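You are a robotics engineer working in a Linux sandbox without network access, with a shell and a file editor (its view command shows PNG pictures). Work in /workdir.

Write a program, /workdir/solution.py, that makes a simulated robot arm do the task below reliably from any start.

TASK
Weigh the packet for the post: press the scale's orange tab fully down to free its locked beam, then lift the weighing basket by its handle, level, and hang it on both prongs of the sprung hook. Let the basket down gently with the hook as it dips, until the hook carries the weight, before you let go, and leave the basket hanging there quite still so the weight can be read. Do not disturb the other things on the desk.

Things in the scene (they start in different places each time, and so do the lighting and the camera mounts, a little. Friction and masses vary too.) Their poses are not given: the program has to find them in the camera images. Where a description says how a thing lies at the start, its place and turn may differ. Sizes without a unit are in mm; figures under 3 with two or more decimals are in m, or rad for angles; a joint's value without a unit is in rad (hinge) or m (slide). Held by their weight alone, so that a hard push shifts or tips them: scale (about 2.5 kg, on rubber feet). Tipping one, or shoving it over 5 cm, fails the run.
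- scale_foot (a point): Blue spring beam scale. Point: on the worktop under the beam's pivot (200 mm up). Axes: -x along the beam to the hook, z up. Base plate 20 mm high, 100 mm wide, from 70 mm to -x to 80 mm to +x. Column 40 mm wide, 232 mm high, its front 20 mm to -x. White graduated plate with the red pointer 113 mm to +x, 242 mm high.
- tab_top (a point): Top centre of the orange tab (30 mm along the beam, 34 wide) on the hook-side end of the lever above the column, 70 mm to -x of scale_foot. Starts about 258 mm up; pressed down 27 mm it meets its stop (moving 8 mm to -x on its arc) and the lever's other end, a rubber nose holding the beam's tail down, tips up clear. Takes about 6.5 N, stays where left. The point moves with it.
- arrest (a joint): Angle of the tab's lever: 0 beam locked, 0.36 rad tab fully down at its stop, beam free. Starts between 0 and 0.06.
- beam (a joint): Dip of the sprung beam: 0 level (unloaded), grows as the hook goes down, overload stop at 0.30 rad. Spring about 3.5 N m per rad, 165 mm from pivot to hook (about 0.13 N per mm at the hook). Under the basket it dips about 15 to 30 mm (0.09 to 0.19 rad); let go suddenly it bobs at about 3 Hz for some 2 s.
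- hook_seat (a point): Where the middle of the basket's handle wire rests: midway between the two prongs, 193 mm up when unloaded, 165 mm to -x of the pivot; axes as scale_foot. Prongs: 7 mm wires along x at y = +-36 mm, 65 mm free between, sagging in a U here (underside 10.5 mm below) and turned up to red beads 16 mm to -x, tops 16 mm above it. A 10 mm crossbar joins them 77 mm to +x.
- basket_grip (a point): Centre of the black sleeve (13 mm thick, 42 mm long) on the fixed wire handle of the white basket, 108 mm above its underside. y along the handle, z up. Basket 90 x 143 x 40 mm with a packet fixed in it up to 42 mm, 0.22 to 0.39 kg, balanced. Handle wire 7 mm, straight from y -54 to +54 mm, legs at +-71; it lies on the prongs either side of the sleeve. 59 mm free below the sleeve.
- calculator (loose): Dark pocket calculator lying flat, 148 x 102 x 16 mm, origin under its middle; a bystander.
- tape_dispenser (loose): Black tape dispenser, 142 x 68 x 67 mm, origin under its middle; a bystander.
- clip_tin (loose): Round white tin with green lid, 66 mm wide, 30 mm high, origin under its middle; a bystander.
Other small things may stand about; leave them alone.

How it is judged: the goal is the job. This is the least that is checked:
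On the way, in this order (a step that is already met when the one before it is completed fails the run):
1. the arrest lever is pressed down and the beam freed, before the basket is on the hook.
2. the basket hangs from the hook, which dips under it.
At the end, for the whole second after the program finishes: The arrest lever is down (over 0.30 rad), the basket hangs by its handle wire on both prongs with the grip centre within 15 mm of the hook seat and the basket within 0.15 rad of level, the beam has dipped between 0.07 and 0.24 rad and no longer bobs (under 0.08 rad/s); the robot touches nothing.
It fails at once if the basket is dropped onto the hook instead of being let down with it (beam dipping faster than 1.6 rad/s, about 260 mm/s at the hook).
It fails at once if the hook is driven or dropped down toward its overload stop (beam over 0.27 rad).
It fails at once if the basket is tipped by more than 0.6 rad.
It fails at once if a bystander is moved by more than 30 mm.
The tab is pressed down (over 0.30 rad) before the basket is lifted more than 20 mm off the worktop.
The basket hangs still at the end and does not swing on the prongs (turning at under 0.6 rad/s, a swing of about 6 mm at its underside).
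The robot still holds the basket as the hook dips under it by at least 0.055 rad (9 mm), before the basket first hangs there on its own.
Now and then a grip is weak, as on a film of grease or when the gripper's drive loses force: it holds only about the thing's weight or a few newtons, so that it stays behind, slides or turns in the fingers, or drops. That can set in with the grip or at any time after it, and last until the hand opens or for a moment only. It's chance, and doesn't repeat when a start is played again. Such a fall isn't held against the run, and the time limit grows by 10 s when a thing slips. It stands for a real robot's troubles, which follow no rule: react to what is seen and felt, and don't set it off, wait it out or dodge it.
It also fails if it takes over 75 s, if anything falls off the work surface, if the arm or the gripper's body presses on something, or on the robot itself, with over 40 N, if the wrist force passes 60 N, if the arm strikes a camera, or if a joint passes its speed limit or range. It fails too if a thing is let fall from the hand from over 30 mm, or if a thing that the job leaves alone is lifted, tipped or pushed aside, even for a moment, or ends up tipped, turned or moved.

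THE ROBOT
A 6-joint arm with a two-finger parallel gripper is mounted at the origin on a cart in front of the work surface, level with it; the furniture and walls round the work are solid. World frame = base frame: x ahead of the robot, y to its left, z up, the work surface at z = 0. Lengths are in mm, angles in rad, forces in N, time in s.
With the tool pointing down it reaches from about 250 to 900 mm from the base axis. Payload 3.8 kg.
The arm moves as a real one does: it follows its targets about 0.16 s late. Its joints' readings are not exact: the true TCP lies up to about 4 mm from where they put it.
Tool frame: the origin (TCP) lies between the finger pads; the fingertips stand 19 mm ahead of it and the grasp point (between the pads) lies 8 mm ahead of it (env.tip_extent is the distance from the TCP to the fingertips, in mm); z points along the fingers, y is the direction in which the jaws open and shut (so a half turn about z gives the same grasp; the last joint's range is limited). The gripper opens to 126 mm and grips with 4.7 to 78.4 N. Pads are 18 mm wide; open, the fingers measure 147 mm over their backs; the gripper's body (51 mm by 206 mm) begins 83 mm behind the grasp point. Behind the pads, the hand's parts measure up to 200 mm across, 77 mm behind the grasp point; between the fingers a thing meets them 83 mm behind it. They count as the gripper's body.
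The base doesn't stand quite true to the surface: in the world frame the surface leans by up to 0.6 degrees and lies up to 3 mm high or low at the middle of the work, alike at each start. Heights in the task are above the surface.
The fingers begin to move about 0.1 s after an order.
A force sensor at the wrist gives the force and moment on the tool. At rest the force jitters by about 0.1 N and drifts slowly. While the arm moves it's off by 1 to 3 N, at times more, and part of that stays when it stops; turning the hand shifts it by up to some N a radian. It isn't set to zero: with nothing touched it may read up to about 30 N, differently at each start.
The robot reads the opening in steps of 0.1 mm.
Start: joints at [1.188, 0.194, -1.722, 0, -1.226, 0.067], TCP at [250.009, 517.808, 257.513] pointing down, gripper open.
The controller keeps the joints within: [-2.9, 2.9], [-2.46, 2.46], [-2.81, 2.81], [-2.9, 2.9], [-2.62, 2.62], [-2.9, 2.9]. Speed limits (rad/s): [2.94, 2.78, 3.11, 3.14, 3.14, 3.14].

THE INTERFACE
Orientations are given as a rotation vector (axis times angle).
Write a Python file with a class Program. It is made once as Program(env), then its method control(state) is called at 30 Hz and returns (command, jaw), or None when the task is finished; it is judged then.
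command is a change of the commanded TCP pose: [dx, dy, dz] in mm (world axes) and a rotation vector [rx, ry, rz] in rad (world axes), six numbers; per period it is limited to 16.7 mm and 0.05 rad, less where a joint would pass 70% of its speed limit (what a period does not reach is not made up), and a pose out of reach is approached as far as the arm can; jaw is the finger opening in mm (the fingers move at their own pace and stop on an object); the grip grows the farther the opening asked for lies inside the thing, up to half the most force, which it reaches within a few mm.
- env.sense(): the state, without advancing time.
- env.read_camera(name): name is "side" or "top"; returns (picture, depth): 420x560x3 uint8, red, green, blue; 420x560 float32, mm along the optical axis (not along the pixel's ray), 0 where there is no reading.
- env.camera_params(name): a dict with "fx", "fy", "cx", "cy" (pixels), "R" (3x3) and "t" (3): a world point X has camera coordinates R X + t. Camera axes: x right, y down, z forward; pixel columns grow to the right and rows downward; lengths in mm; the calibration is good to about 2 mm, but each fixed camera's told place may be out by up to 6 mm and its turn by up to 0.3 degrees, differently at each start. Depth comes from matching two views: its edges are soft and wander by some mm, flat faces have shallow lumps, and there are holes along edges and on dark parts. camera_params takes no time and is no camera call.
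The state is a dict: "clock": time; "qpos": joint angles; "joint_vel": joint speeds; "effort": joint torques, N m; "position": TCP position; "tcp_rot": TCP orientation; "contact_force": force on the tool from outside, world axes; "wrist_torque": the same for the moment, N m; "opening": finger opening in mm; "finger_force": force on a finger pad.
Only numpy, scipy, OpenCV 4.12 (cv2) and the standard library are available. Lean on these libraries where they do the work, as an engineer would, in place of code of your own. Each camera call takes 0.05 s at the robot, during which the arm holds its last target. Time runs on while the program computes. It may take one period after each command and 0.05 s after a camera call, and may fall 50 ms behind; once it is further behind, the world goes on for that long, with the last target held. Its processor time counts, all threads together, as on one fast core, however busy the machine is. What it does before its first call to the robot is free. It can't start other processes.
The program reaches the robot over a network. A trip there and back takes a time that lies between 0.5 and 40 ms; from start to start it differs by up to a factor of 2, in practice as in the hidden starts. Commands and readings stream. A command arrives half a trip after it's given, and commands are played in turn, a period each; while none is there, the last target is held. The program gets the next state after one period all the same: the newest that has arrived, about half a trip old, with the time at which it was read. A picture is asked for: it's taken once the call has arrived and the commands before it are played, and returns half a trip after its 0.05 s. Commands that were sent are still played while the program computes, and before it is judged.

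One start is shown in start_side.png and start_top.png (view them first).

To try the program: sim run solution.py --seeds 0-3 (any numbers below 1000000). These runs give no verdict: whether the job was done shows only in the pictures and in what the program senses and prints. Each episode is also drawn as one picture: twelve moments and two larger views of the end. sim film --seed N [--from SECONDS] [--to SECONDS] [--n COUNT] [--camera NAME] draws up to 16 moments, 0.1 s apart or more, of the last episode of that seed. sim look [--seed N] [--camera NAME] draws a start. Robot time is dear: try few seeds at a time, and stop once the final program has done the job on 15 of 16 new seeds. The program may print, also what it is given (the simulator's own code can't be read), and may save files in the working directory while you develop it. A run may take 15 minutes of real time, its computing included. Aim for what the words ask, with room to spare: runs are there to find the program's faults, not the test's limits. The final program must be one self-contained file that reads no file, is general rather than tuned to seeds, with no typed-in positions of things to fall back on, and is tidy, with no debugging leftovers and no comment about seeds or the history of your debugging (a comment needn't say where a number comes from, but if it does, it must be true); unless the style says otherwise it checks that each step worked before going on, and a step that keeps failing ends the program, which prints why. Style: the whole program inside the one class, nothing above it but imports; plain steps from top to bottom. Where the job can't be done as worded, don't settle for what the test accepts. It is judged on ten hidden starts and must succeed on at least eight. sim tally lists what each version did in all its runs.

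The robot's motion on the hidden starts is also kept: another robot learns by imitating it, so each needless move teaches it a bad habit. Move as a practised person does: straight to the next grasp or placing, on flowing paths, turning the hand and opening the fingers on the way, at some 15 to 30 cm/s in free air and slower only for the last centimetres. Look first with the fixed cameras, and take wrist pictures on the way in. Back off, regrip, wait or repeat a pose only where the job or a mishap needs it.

View /workdir/start_side.png

View /workdir/start_top.png

```bash
cd /workdir; ls -la; sim --help; sim run --help; sim look --help; sim film --help; nproc; python3 -c "import matplotlib; print(matplotlib.__version__)"
```

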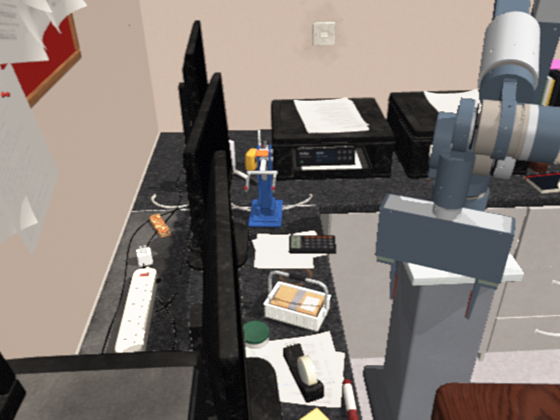

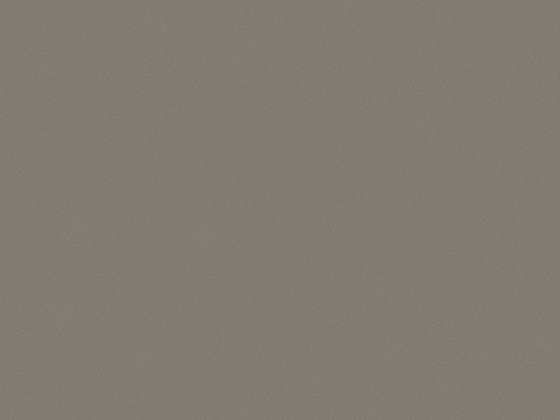

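```text
total 604
drwxr-xr-x  3 agent agent   4096 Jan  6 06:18 .
drwxr-xr-x 23 root  root    4096 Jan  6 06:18 ..
drwxr-xr-x  2 agent agent   4096 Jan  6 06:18 pics
-rw-r--r--  1 agent agent 320759 Jan  1  1970 start_side.png
-rw-r--r--  1 agent agent 278751 Jan  1  1970 start_top.png
usage: sim [-h] {run,look,film,tally} ...

positional arguments:
  {run,look,film,tally}

options:
  -h, --help            show this help message and exit
usage: sim run [-h] [--seeds SEEDS] [--film] program

positional arguments:
  program

options:
  -h, --help     show this help message and exit
  --seeds SEEDS
  --film
usage: sim look [-h] [--seed SEED] [--camera CAMERA]

options:
  -h, --help       show this help message and exit
  --seed SEED
  --camera CAMERA
usage: sim film [-h] [--seed SEED] [--from START] [--to STOP] [--n N]
                [--camera CAMERA]

options:
  -h, --help       show this help message and exit
  --seed SEED
  --from START
  --to STOP
  --n N
  --camera CAMERA
4
Traceback (most recent call last):
  File "<string>", line 1, in <module>
    import matplotlib; print(matplotlib.__version__)
    ^^^^^^^^^^^^^^^^^
ModuleNotFoundError: No module named 'matplotlib'
```

```bash
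cd /workdir; mkdir -p d; cat > dump.py <<'E'
import numpy as np, pickle, time
class Program:
    def __init__(s, env):
        s.env=env
    def control(s, st):
        e=s.env
        out={'st':st}
        for n in ('side','top'):
            out[n]=(e.read_camera(n), e.camera_params(n))
            p=e.camera_params(n); R=np.array(p['R']); t=np.array(p['t'])
            d=out[n][0][1]
            print(n,p, -R.T@t, d.min(), np.median(d), d.max())
        print(st, e.tip_extent, [a for a in dir(e) if a[0]!='_'])
        pickle.dump(out,open('/workdir/d/s%d.pkl'%int(time.time()*1000),'wb'))
        return None
E
sim run dump.py --seeds 0-2; ls d pics
```

```text
seed 0: ran (1.44 s)
  peaks (forces smoothed over 0.04 s; joint_speed as a share of its limit): {'wrist_N': 0.06, 'joint_speed': 0.0}
  printed:
    side {'fx': 518.1812401657872, 'fy': 518.1812401657872, 'cx': 282.0361213829726, 'cy': 214.57950881807017, 'R': array([[-0.99800261,  0.06272717, -0.00748998],
           [ 0.04018003,  0.53879556, -0.84147781],
           [-0.04874795, -0.840098  , -0.54023976]]), 't': array([ 475.8502555 ,   73.03624672, 1515.63399872])} [ 545.84925048 1204.08073879  883.82823405] 0.0 1318.6354 2224.5237
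    top {'fx': 520.9825686838141, 'fy': 520.9825686838141, 'cx': 272.16688258830595, 'cy': 209.91037839511435, 'R': array([[ 3.87372356e-01, -9.21923311e-01, -2.59447871e-04],
           [-7.22418752e-01, -3.03369968e-01, -6.21351599e-01],
           [ 5.72759815e-01,  2.40881863e-01, -7.83531826e-01]]), 't': array([ -90.0046401 ,  500.32889169, 1427.15242133])} [-421.10327362 -274.96774962 1429.07614858] 0.0 282.8052 565.86084
    {'clock': 0.0, 'qpos': array([ 1.18818717e+00,  1.94208770e-01, -1.72328307e+00,  8.16141098e-05,
           -1.22570034e+00,  6.71579409e-02]), 'joint_vel': array([ 1.41229258e-03, -6.27072826e-04,  7.58982366e-03, -1.38024184e-03,
           -2.04479863e-03,  5.36650651e-05]), 'effort': array([-1.03659058e-01, -3.45175568e+01,  3.42985797e+01, -9.10008850e-01,
           -1.00190551e-02,  1.27965927e-02]), 'position': array([249.81207747, 517.36536879, 256.67455337]), 'tcp_rot': array([ 2.66015085e+00,  1.66963669e+00, -2.10386103e-03]), 'contact_force': array([  3.30996781,   6.19201686, -10.36079996]), 'wrist_torque': array([ 0.14340656, -0.18925336, -0.06620819]), 'finger_force': 0.0, 'opening': 126.144} 19.0 ['PlanningError', 'camera_params', 'read_camera', 'sense', 'tip_extent']
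seed 1: ran (1.43 s)
  peaks (forces smoothed over 0.04 s; joint_speed as a share of its limit): {'wrist_N': 0.06, 'joint_speed': 0.0}
  printed:
    side {'fx': 518.1812401657872, 'fy': 518.1812401657872, 'cx': 282.0361213829726, 'cy': 214.57950881807017, 'R': array([[-0.99695575,  0.07789325, -0.00344489],
           [ 0.04594902,  0.55125843, -0.83306833],
           [-0.06299137, -0.83069055, -0.55315938]]), 't': array([ 470.74252444,   63.21129966, 1541.51827866])} [ 563.5073215  1209.01124037  906.98628184] 0.0 1362.1462 2288.5007
    top {'fx': 520.9825686838141, 'fy': 520.9825686838141, 'cx': 272.16688258830595, 'cy': 209.91037839511435, 'R': array([[ 0.37352241, -0.92742411, -0.01911904],
           [-0.74069155, -0.28578065, -0.60803408],
           [ 0.55844161,  0.24127567, -0.79368068]]), 't': array([ -80.29853794,  472.46755544, 1434.86401444])} [-421.34174366 -285.64648927 1424.56498774] 0.0 286.33698 559.6864
    {'clock': 0.0, 'qpos': array([ 1.18820674e+00,  1.94226705e-01, -1.72331036e+00,  6.21336881e-05,
           -1.22569481e+00,  6.72097063e-02]), 'joint_vel': array([-0.00070846,  0.00086791,  0.00804214, -0.00023151,  0.00385659,
            0.00272957]), 'effort': array([-9.67344167e-02, -3.45594300e+01,  3.43143842e+01, -9.05266654e-01,
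            2.52673753e-02,  2.97600698e-02]), 'position': array([249.80286665, 517.35638107, 256.6520362 ]), 'tcp_rot': array([ 2.66013984e+00,  1.66958233e+00, -2.13734265e-03]), 'contact_force': array([ 0.87519857, -6.02405357, -2.67493771]), 'wrist_torque': array([-0.05353611,  0.03244911, -0.07470643]), 'finger_force': 0.0, 'opening': 126.144} 19.0 ['PlanningError', 'camera_params', 'read_camera', 'sense', 'tip_extent']
seed 2: ran (1.44 s)
  peaks (forces smoothed over 0.04 s; joint_speed as a share of its limit): {'wrist_N': 0.06, 'joint_speed': 0.0}
  printed:
    side {'fx': 518.1812401657872, 'fy': 518.1812401657872, 'cx': 282.0361213829726, 'cy': 214.57950881807017, 'R': array([[-0.9974557 ,  0.06915771, -0.01730125],
           [ 0.05280232,  0.55365338, -0.8310715 ],
           [-0.0478961 , -0.82987056, -0.55589641]]), 't': array([ 499.46624256,   53.05786319, 1527.81559919])} [ 568.570286   1203.97157792  902.04347948] 0.0 1330.0623 2263.7976
    top {'fx': 520.9825686838141, 'fy': 520.9825686838141, 'cx': 272.16688258830595, 'cy': 209.91037839511435, 'R': array([[ 0.36884409, -0.92922094, -0.02241616],
           [-0.73828332, -0.27823121, -0.61443074],
           [ 0.56470504,  0.24317863, -0.78865225]]), 't': array([ -79.47234734,  490.32411914, 1463.21777102])} [-434.97542008 -293.24718356 1453.45874192] 0.0 315.00305 617.49115
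    {'clock': 0.0, 'qpos': array([ 1.18823308e+00,  1.94227375e-01, -1.72329777e+00,  7.97890951e-05,
           -1.22571610e+00,  6.72254072e-02]), 'joint_vel': array([-0.0010909 , -0.00104683,  0.01261119,  0.00100263,  0.0023706 ,
           -0.00220136]), 'effort': array([-1.03544344e-01, -3.45875777e+01,  3.42973318e+01, -9.10645431e-01,
           -7.12156579e-03, -2.29783017e-02]), 'position': array([249.78378984, 517.36405803, 256.65686501]), 'tcp_rot': array([ 2.66014264e+00,  1.66959272e+00, -2.16455248e-03]), 'contact_force': array([-0.24899528, -2.19603675, -8.92356602]), 'wrist_torque': array([ 0.08922497,  0.11617842, -0.02959645]), 'finger_force': 0.0, 'opening': 126.144} 19.0 ['PlanningError', 'camera_params', 'read_camera', 'sense', 'tip_extent']
3 run
d:
s1799216375680.pkl
s1799216375740.pkl
s1799216375819.pkl

pics:
```

```bash
cd /workdir; cat > v.py <<'E'
import numpy as np, pickle, glob, cv2
def cloud(o,n):
    (im,d),p=o[n]
    v,u=np.mgrid[:420,:560]
    c=np.dstack([(u-p['cx'])/p['fx']*d,(v-p['cy'])/p['fy']*d,d])
    return im,d,(c-p['t'])@p['R']
if __name__=='__main__':
  rows=[]
  for f in sorted(glob.glob('d/s*.pkl')):
    o=pickle.load(open(f,'rb'))
    im,d,W=cloud(o,'top')
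    print([W[v,u].round() for v in (10,200,410) for u in (10,280,550)])
    im2,d2,W2=cloud(o,'side')
    rows.append(np.hstack([im[...,::-1],cv2.applyColorMap(np.uint8(np.clip(d/600*255,0,255)),2),im2[...,::-1]]))
  cv2.imwrite('a.png',np.vstack(rows))
  cv2.imwrite('b.png',np.hstack([cv2.resize(im2[110:410,180:380,::-1],None,fx=4,fy=4,interpolation=cv2.INTER_CUBIC),cv2.resize(cv2.applyColorMap(np.uint8(np.clip((d2[110:410,180:380]-1000)/800*255,0,255)),2),None,fx=4,fy=4,interpolation=0)]))
E
python3 v.py
```

View /workdir/a.png

View /workdir/b.png

```text
[array([-243.,  -56., 1297.]), array([-103., -163., 1239.]), array([ 187., -380., 1117.]), array([-337., -115., 1263.]), array([-249., -219., 1206.]), array([ -92., -403., 1104.]), array([-415., -164., 1237.]), array([-359., -261., 1182.]), array([-270., -417., 1096.])]
[array([-250.,  -71., 1280.]), array([-121., -167., 1226.]), array([ 142., -363., 1116.]), array([-335., -125., 1250.]), array([-254., -218., 1198.]), array([-108., -386., 1103.]), array([-405., -170., 1227.]), array([-354., -258., 1179.]), array([-272., -400., 1097.])]
[array([-253.,  -64., 1289.]), array([-120., -154., 1237.]), array([ 157., -349., 1131.]), array([-334., -118., 1258.]), array([-252., -208., 1209.]), array([-101., -374., 1117.]), array([-402., -163., 1234.]), array([-350., -249., 1186.]), array([-264., -390., 1109.])]
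```

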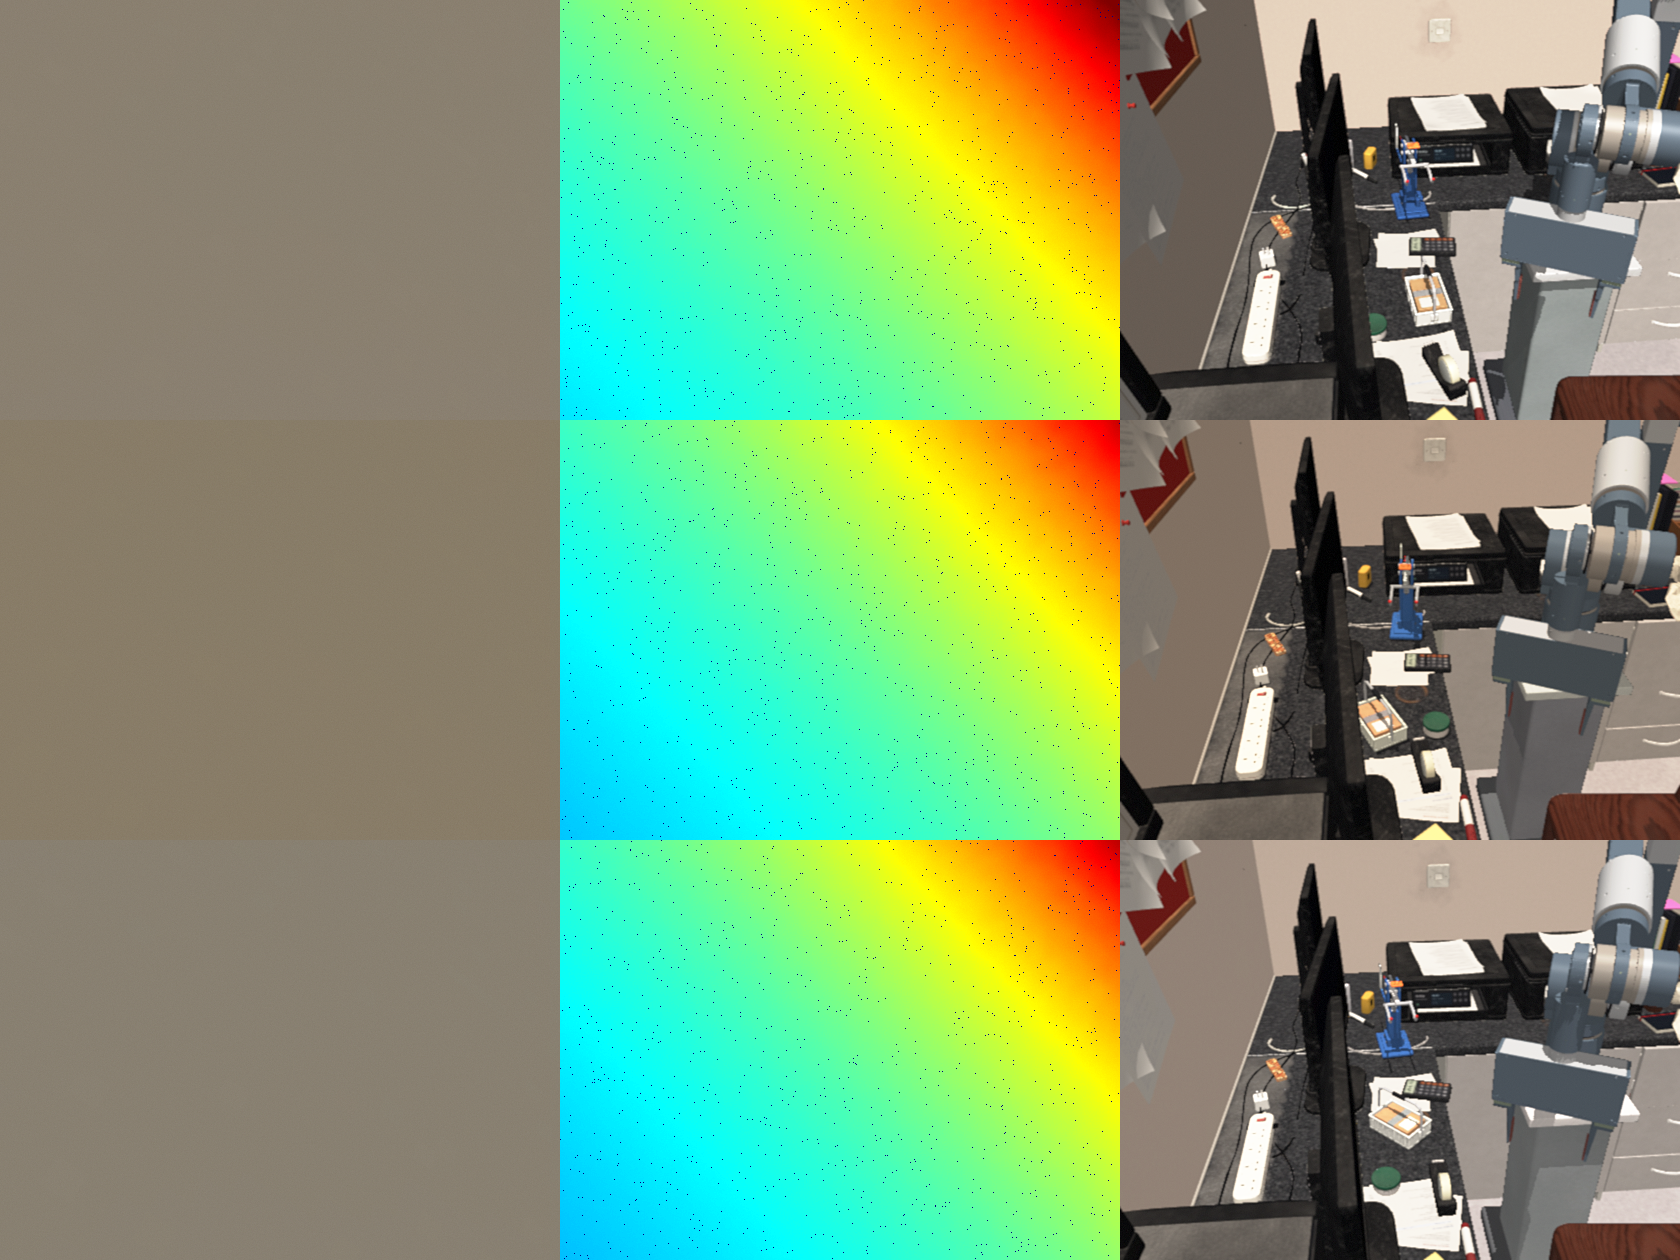

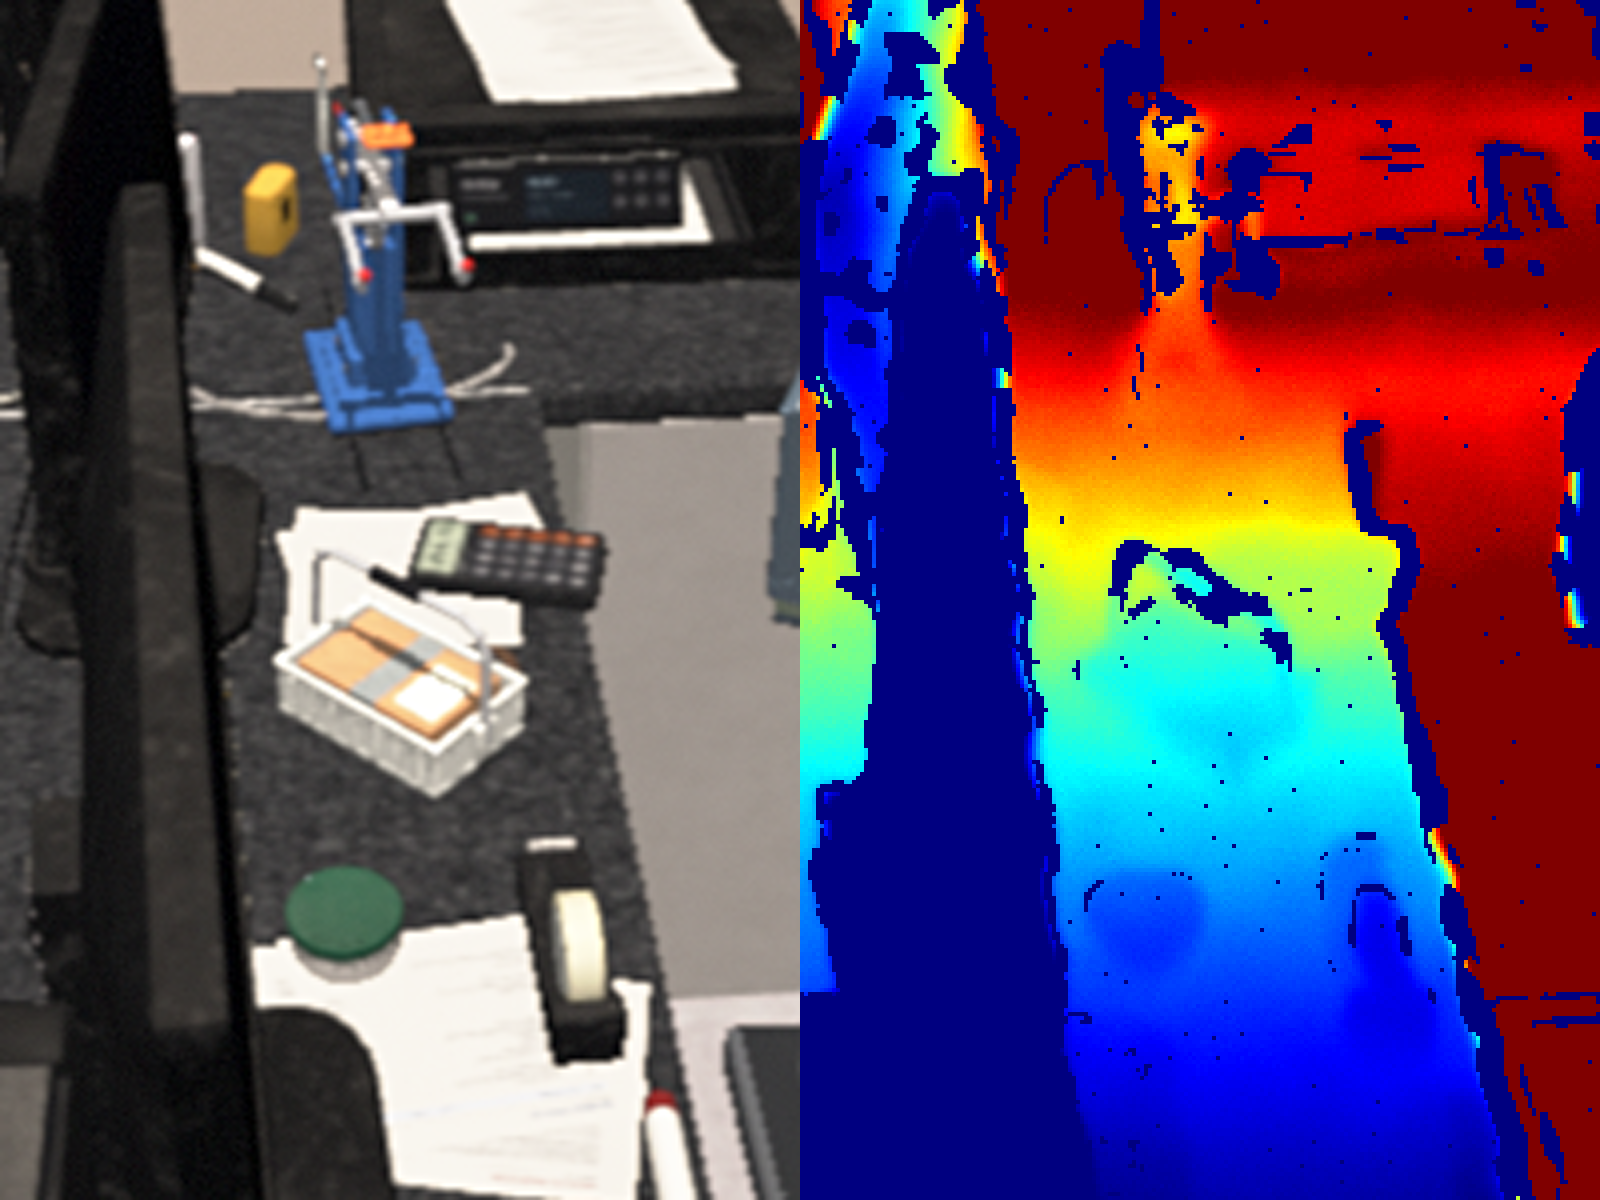

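```bash
cd /workdir; sed -i "/print(/d" dump.py; sim run dump.py --seeds 3-15 | grep -c ran; i=0; for f in $(ls d/s*.pkl); do mv $f d/a$(printf %02d $i).pkl; i=$((i+1)); done
cat > v2.py <<'E'
from v import *
t=[];b=[]
for f in sorted(glob.glob('d/a*.pkl')):
    o=pickle.load(open(f,'rb'))
    im,d,W=cloud(o,'side')
    print(f,np.median(o['top'][0][1]))
    t.append(cv2.resize(im[110:400,210:370,::-1],None,fx=2.5,fy=2.5,interpolation=cv2.INTER_CUBIC))
    if len(b)<3:
      B=np.zeros((900,600,3),np.uint8);H=B.copy()
      P=W[d>0];C=im[d>0]
      for i in np.argsort(P[:,2]):
        x,y,z=P[i]
        if z<-50 or z>700: continue
        c=(int((x+100)/2),int((900-y)/2))
        cv2.circle(B,c,2,[int(k) for k in C[i,::-1]],-1)
        cv2.circle(H,c,2,[int(k) for k in cv2.applyColorMap(np.uint8([[np.clip(z/2,0,255)]]),2)[0,0]],-1)
      for I in (B,H):
        for k in range(-900,1200,100):
          cv2.line(I,((k+100)//2,0),((k+100)//2,900),(90,90,0));cv2.putText(I,str(k),((k+100)//2,12),0,.4,(0,255,255))
          cv2.line(I,(0,(900-k)//2),(600,(900-k)//2),(90,90,0));cv2.putText(I,str(k),(0,(900-k)//2),0,.4,(0,255,255))
      b.append((B,H))
cv2.imwrite('a.png',np.vstack([np.hstack(t[:4]),np.hstack(t[4:8])]));cv2.imwrite('c.png',np.vstack([np.hstack(t[8:12]),np.hstack(t[12:16])]))
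cv2.imwrite('b.png',np.hstack([b[0][0],b[0][1],b[1][0]]))
E
python3 v2.py
```

View /workdir/a.png

View /workdir/c.png

View /workdir/b.png

```text
13
Still running in the background as job /tmp/bash_jobs.1000/7a15be9b07db (pid 956).
```

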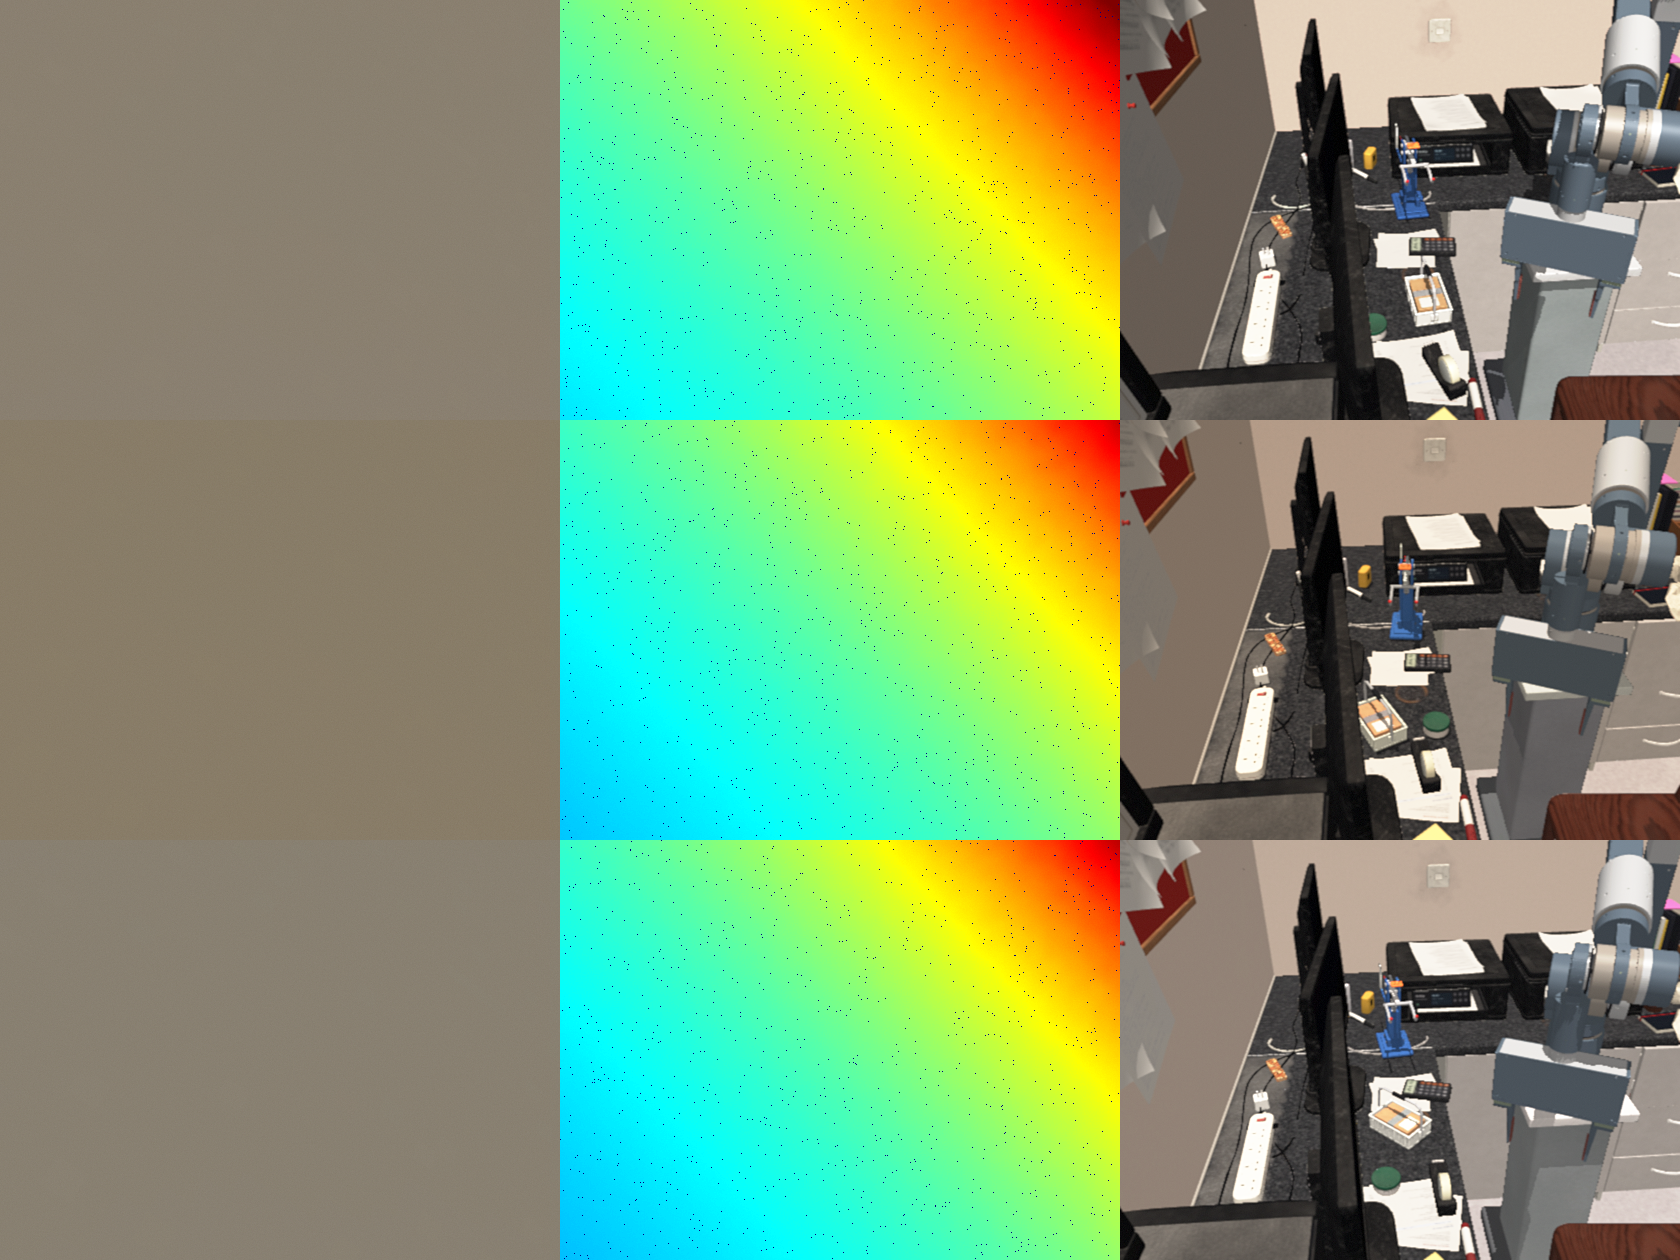

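```text
The path /workdir/c.png does not exist. Please provide a valid path.
```

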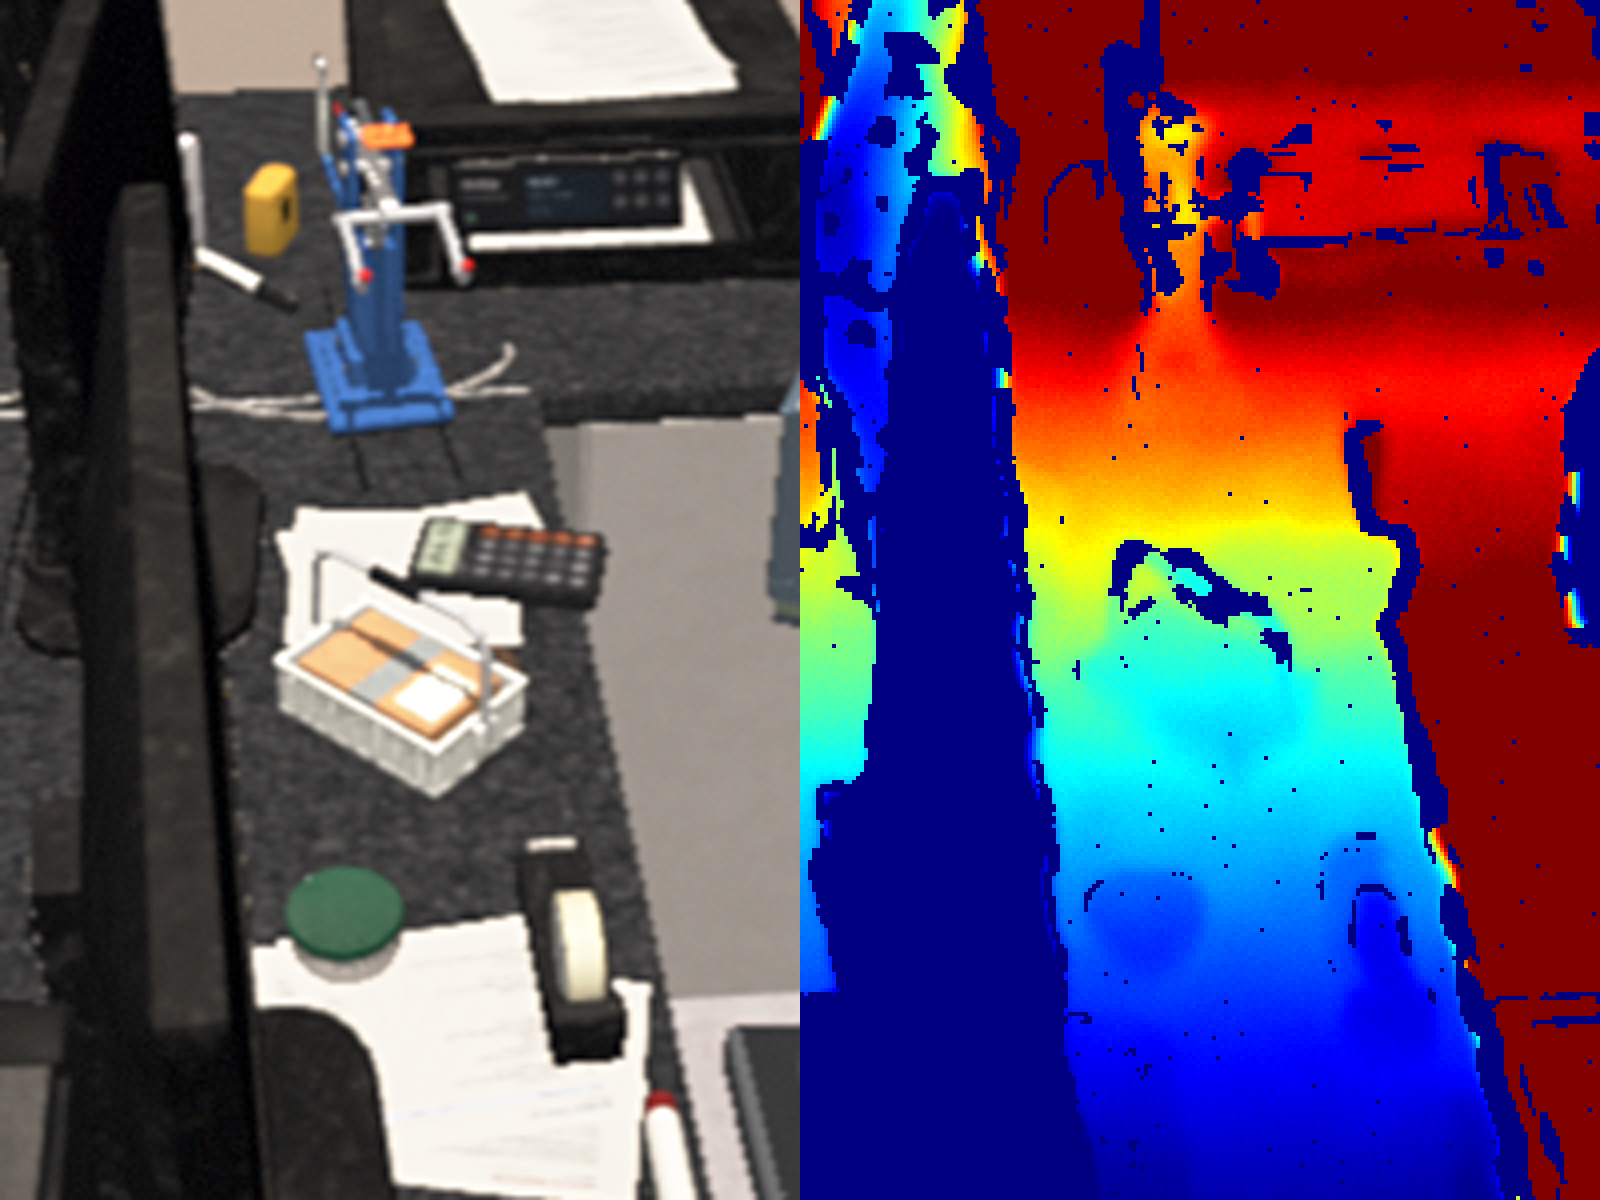

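```bash
cd /workdir; ps aux | tail -8; cat /tmp/bash_jobs.1000/7a15be9b07db/{stdout,stderr,rc}; ls d; ls -la *.png
```

```text
root      1110  0.0  0.0      0     0 ?        I    06:32   0:00 [kworker/0:1-cgroup_pidlist_destroy]
root      1118  0.0  0.0      0     0 ?        I    07:20   0:00 [kworker/1:0-cgroup_pidlist_destroy]
root      1120  0.0  0.0      0     0 ?        I    07:20   0:00 [kworker/3:2-cgroup_pidlist_destroy]
root      1124  0.0  0.0      0     0 ?        I    07:20   0:00 [kworker/0:2-cgroup_pidlist_destroy]
agent     1132  0.0  0.0   5908  3104 ?        S    07:20   0:00 bash /dev/fd/3
agent     1133  0.0  0.0   5392  2296 ?        S    07:20   0:00 bash /dev/fd/3
agent     1135  0.0  0.0   7112  4224 ?        R    07:20   0:00 ps aux
agent     1136  0.0  0.0   7696  3344 ?        S    07:20   0:00 tail -8
13
a00.pkl
a01.pkl
a02.pkl
a03.pkl
a04.pkl
a05.pkl
a06.pkl
a07.pkl
a08.pkl
a09.pkl
a10.pkl
a11.pkl
a12.pkl
a13.pkl
a14.pkl
a15.pkl
-rw-r--r-- 1 agent agent 2520567 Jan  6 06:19 a.png
-rw-r--r-- 1 agent agent 1309884 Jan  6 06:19 b.png
-rw-r--r-- 1 agent agent  320759 Jan  1  1970 start_side.png
-rw-r--r-- 1 agent agent  278751 Jan  1  1970 start_top.png
cat: /tmp/bash_jobs.1000/7a15be9b07db/rc: No such file or directory
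```

```bash
cd /workdir; ps aux | grep ^agent; ls -la v2.py; kill -- -$(cat /tmp/bash_jobs.1000/7a15be9b07db/pid); time timeout 60 python3 -u -X faulthandler -c "
import faulthandler; faulthandler.dump_traceback_later(40)
exec(open('v2.py').read())"
```

```text
agent      605  0.0  0.0   5908  4876 ?        Ss   06:18   0:00 bash /dev/fd/3
agent      955  0.0  0.0   5908  3104 ?        S    06:20   0:00 bash /dev/fd/3
agent      956  0.0  0.0   5392  2432 ?        S    06:20   0:00 bash /dev/fd/3
agent     1152  0.0  0.0   5908  3104 ?        S    07:20   0:00 bash /dev/fd/3
agent     1153  0.0  0.0   5392  2296 ?        S    07:20   0:00 bash /dev/fd/3
agent     1155  0.0  0.0   7112  4240 ?        R    07:20   0:00 ps aux
agent     1156  0.0  0.0   4320  2688 ?        S    07:20   0:00 grep ^agent
-rw-r--r-- 1 agent agent 1171 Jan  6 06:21 v2.py
d/a00.pkl 315.00305
Timeout (0:00:40)!
Thread 0x00007fc5b795c780 (most recent call first):
  File "<string>", line 16 in <module>
  File "<string>", line 3 in <module>

real	1m0.016s
user	0m59.363s
sys	0m0.220s
```

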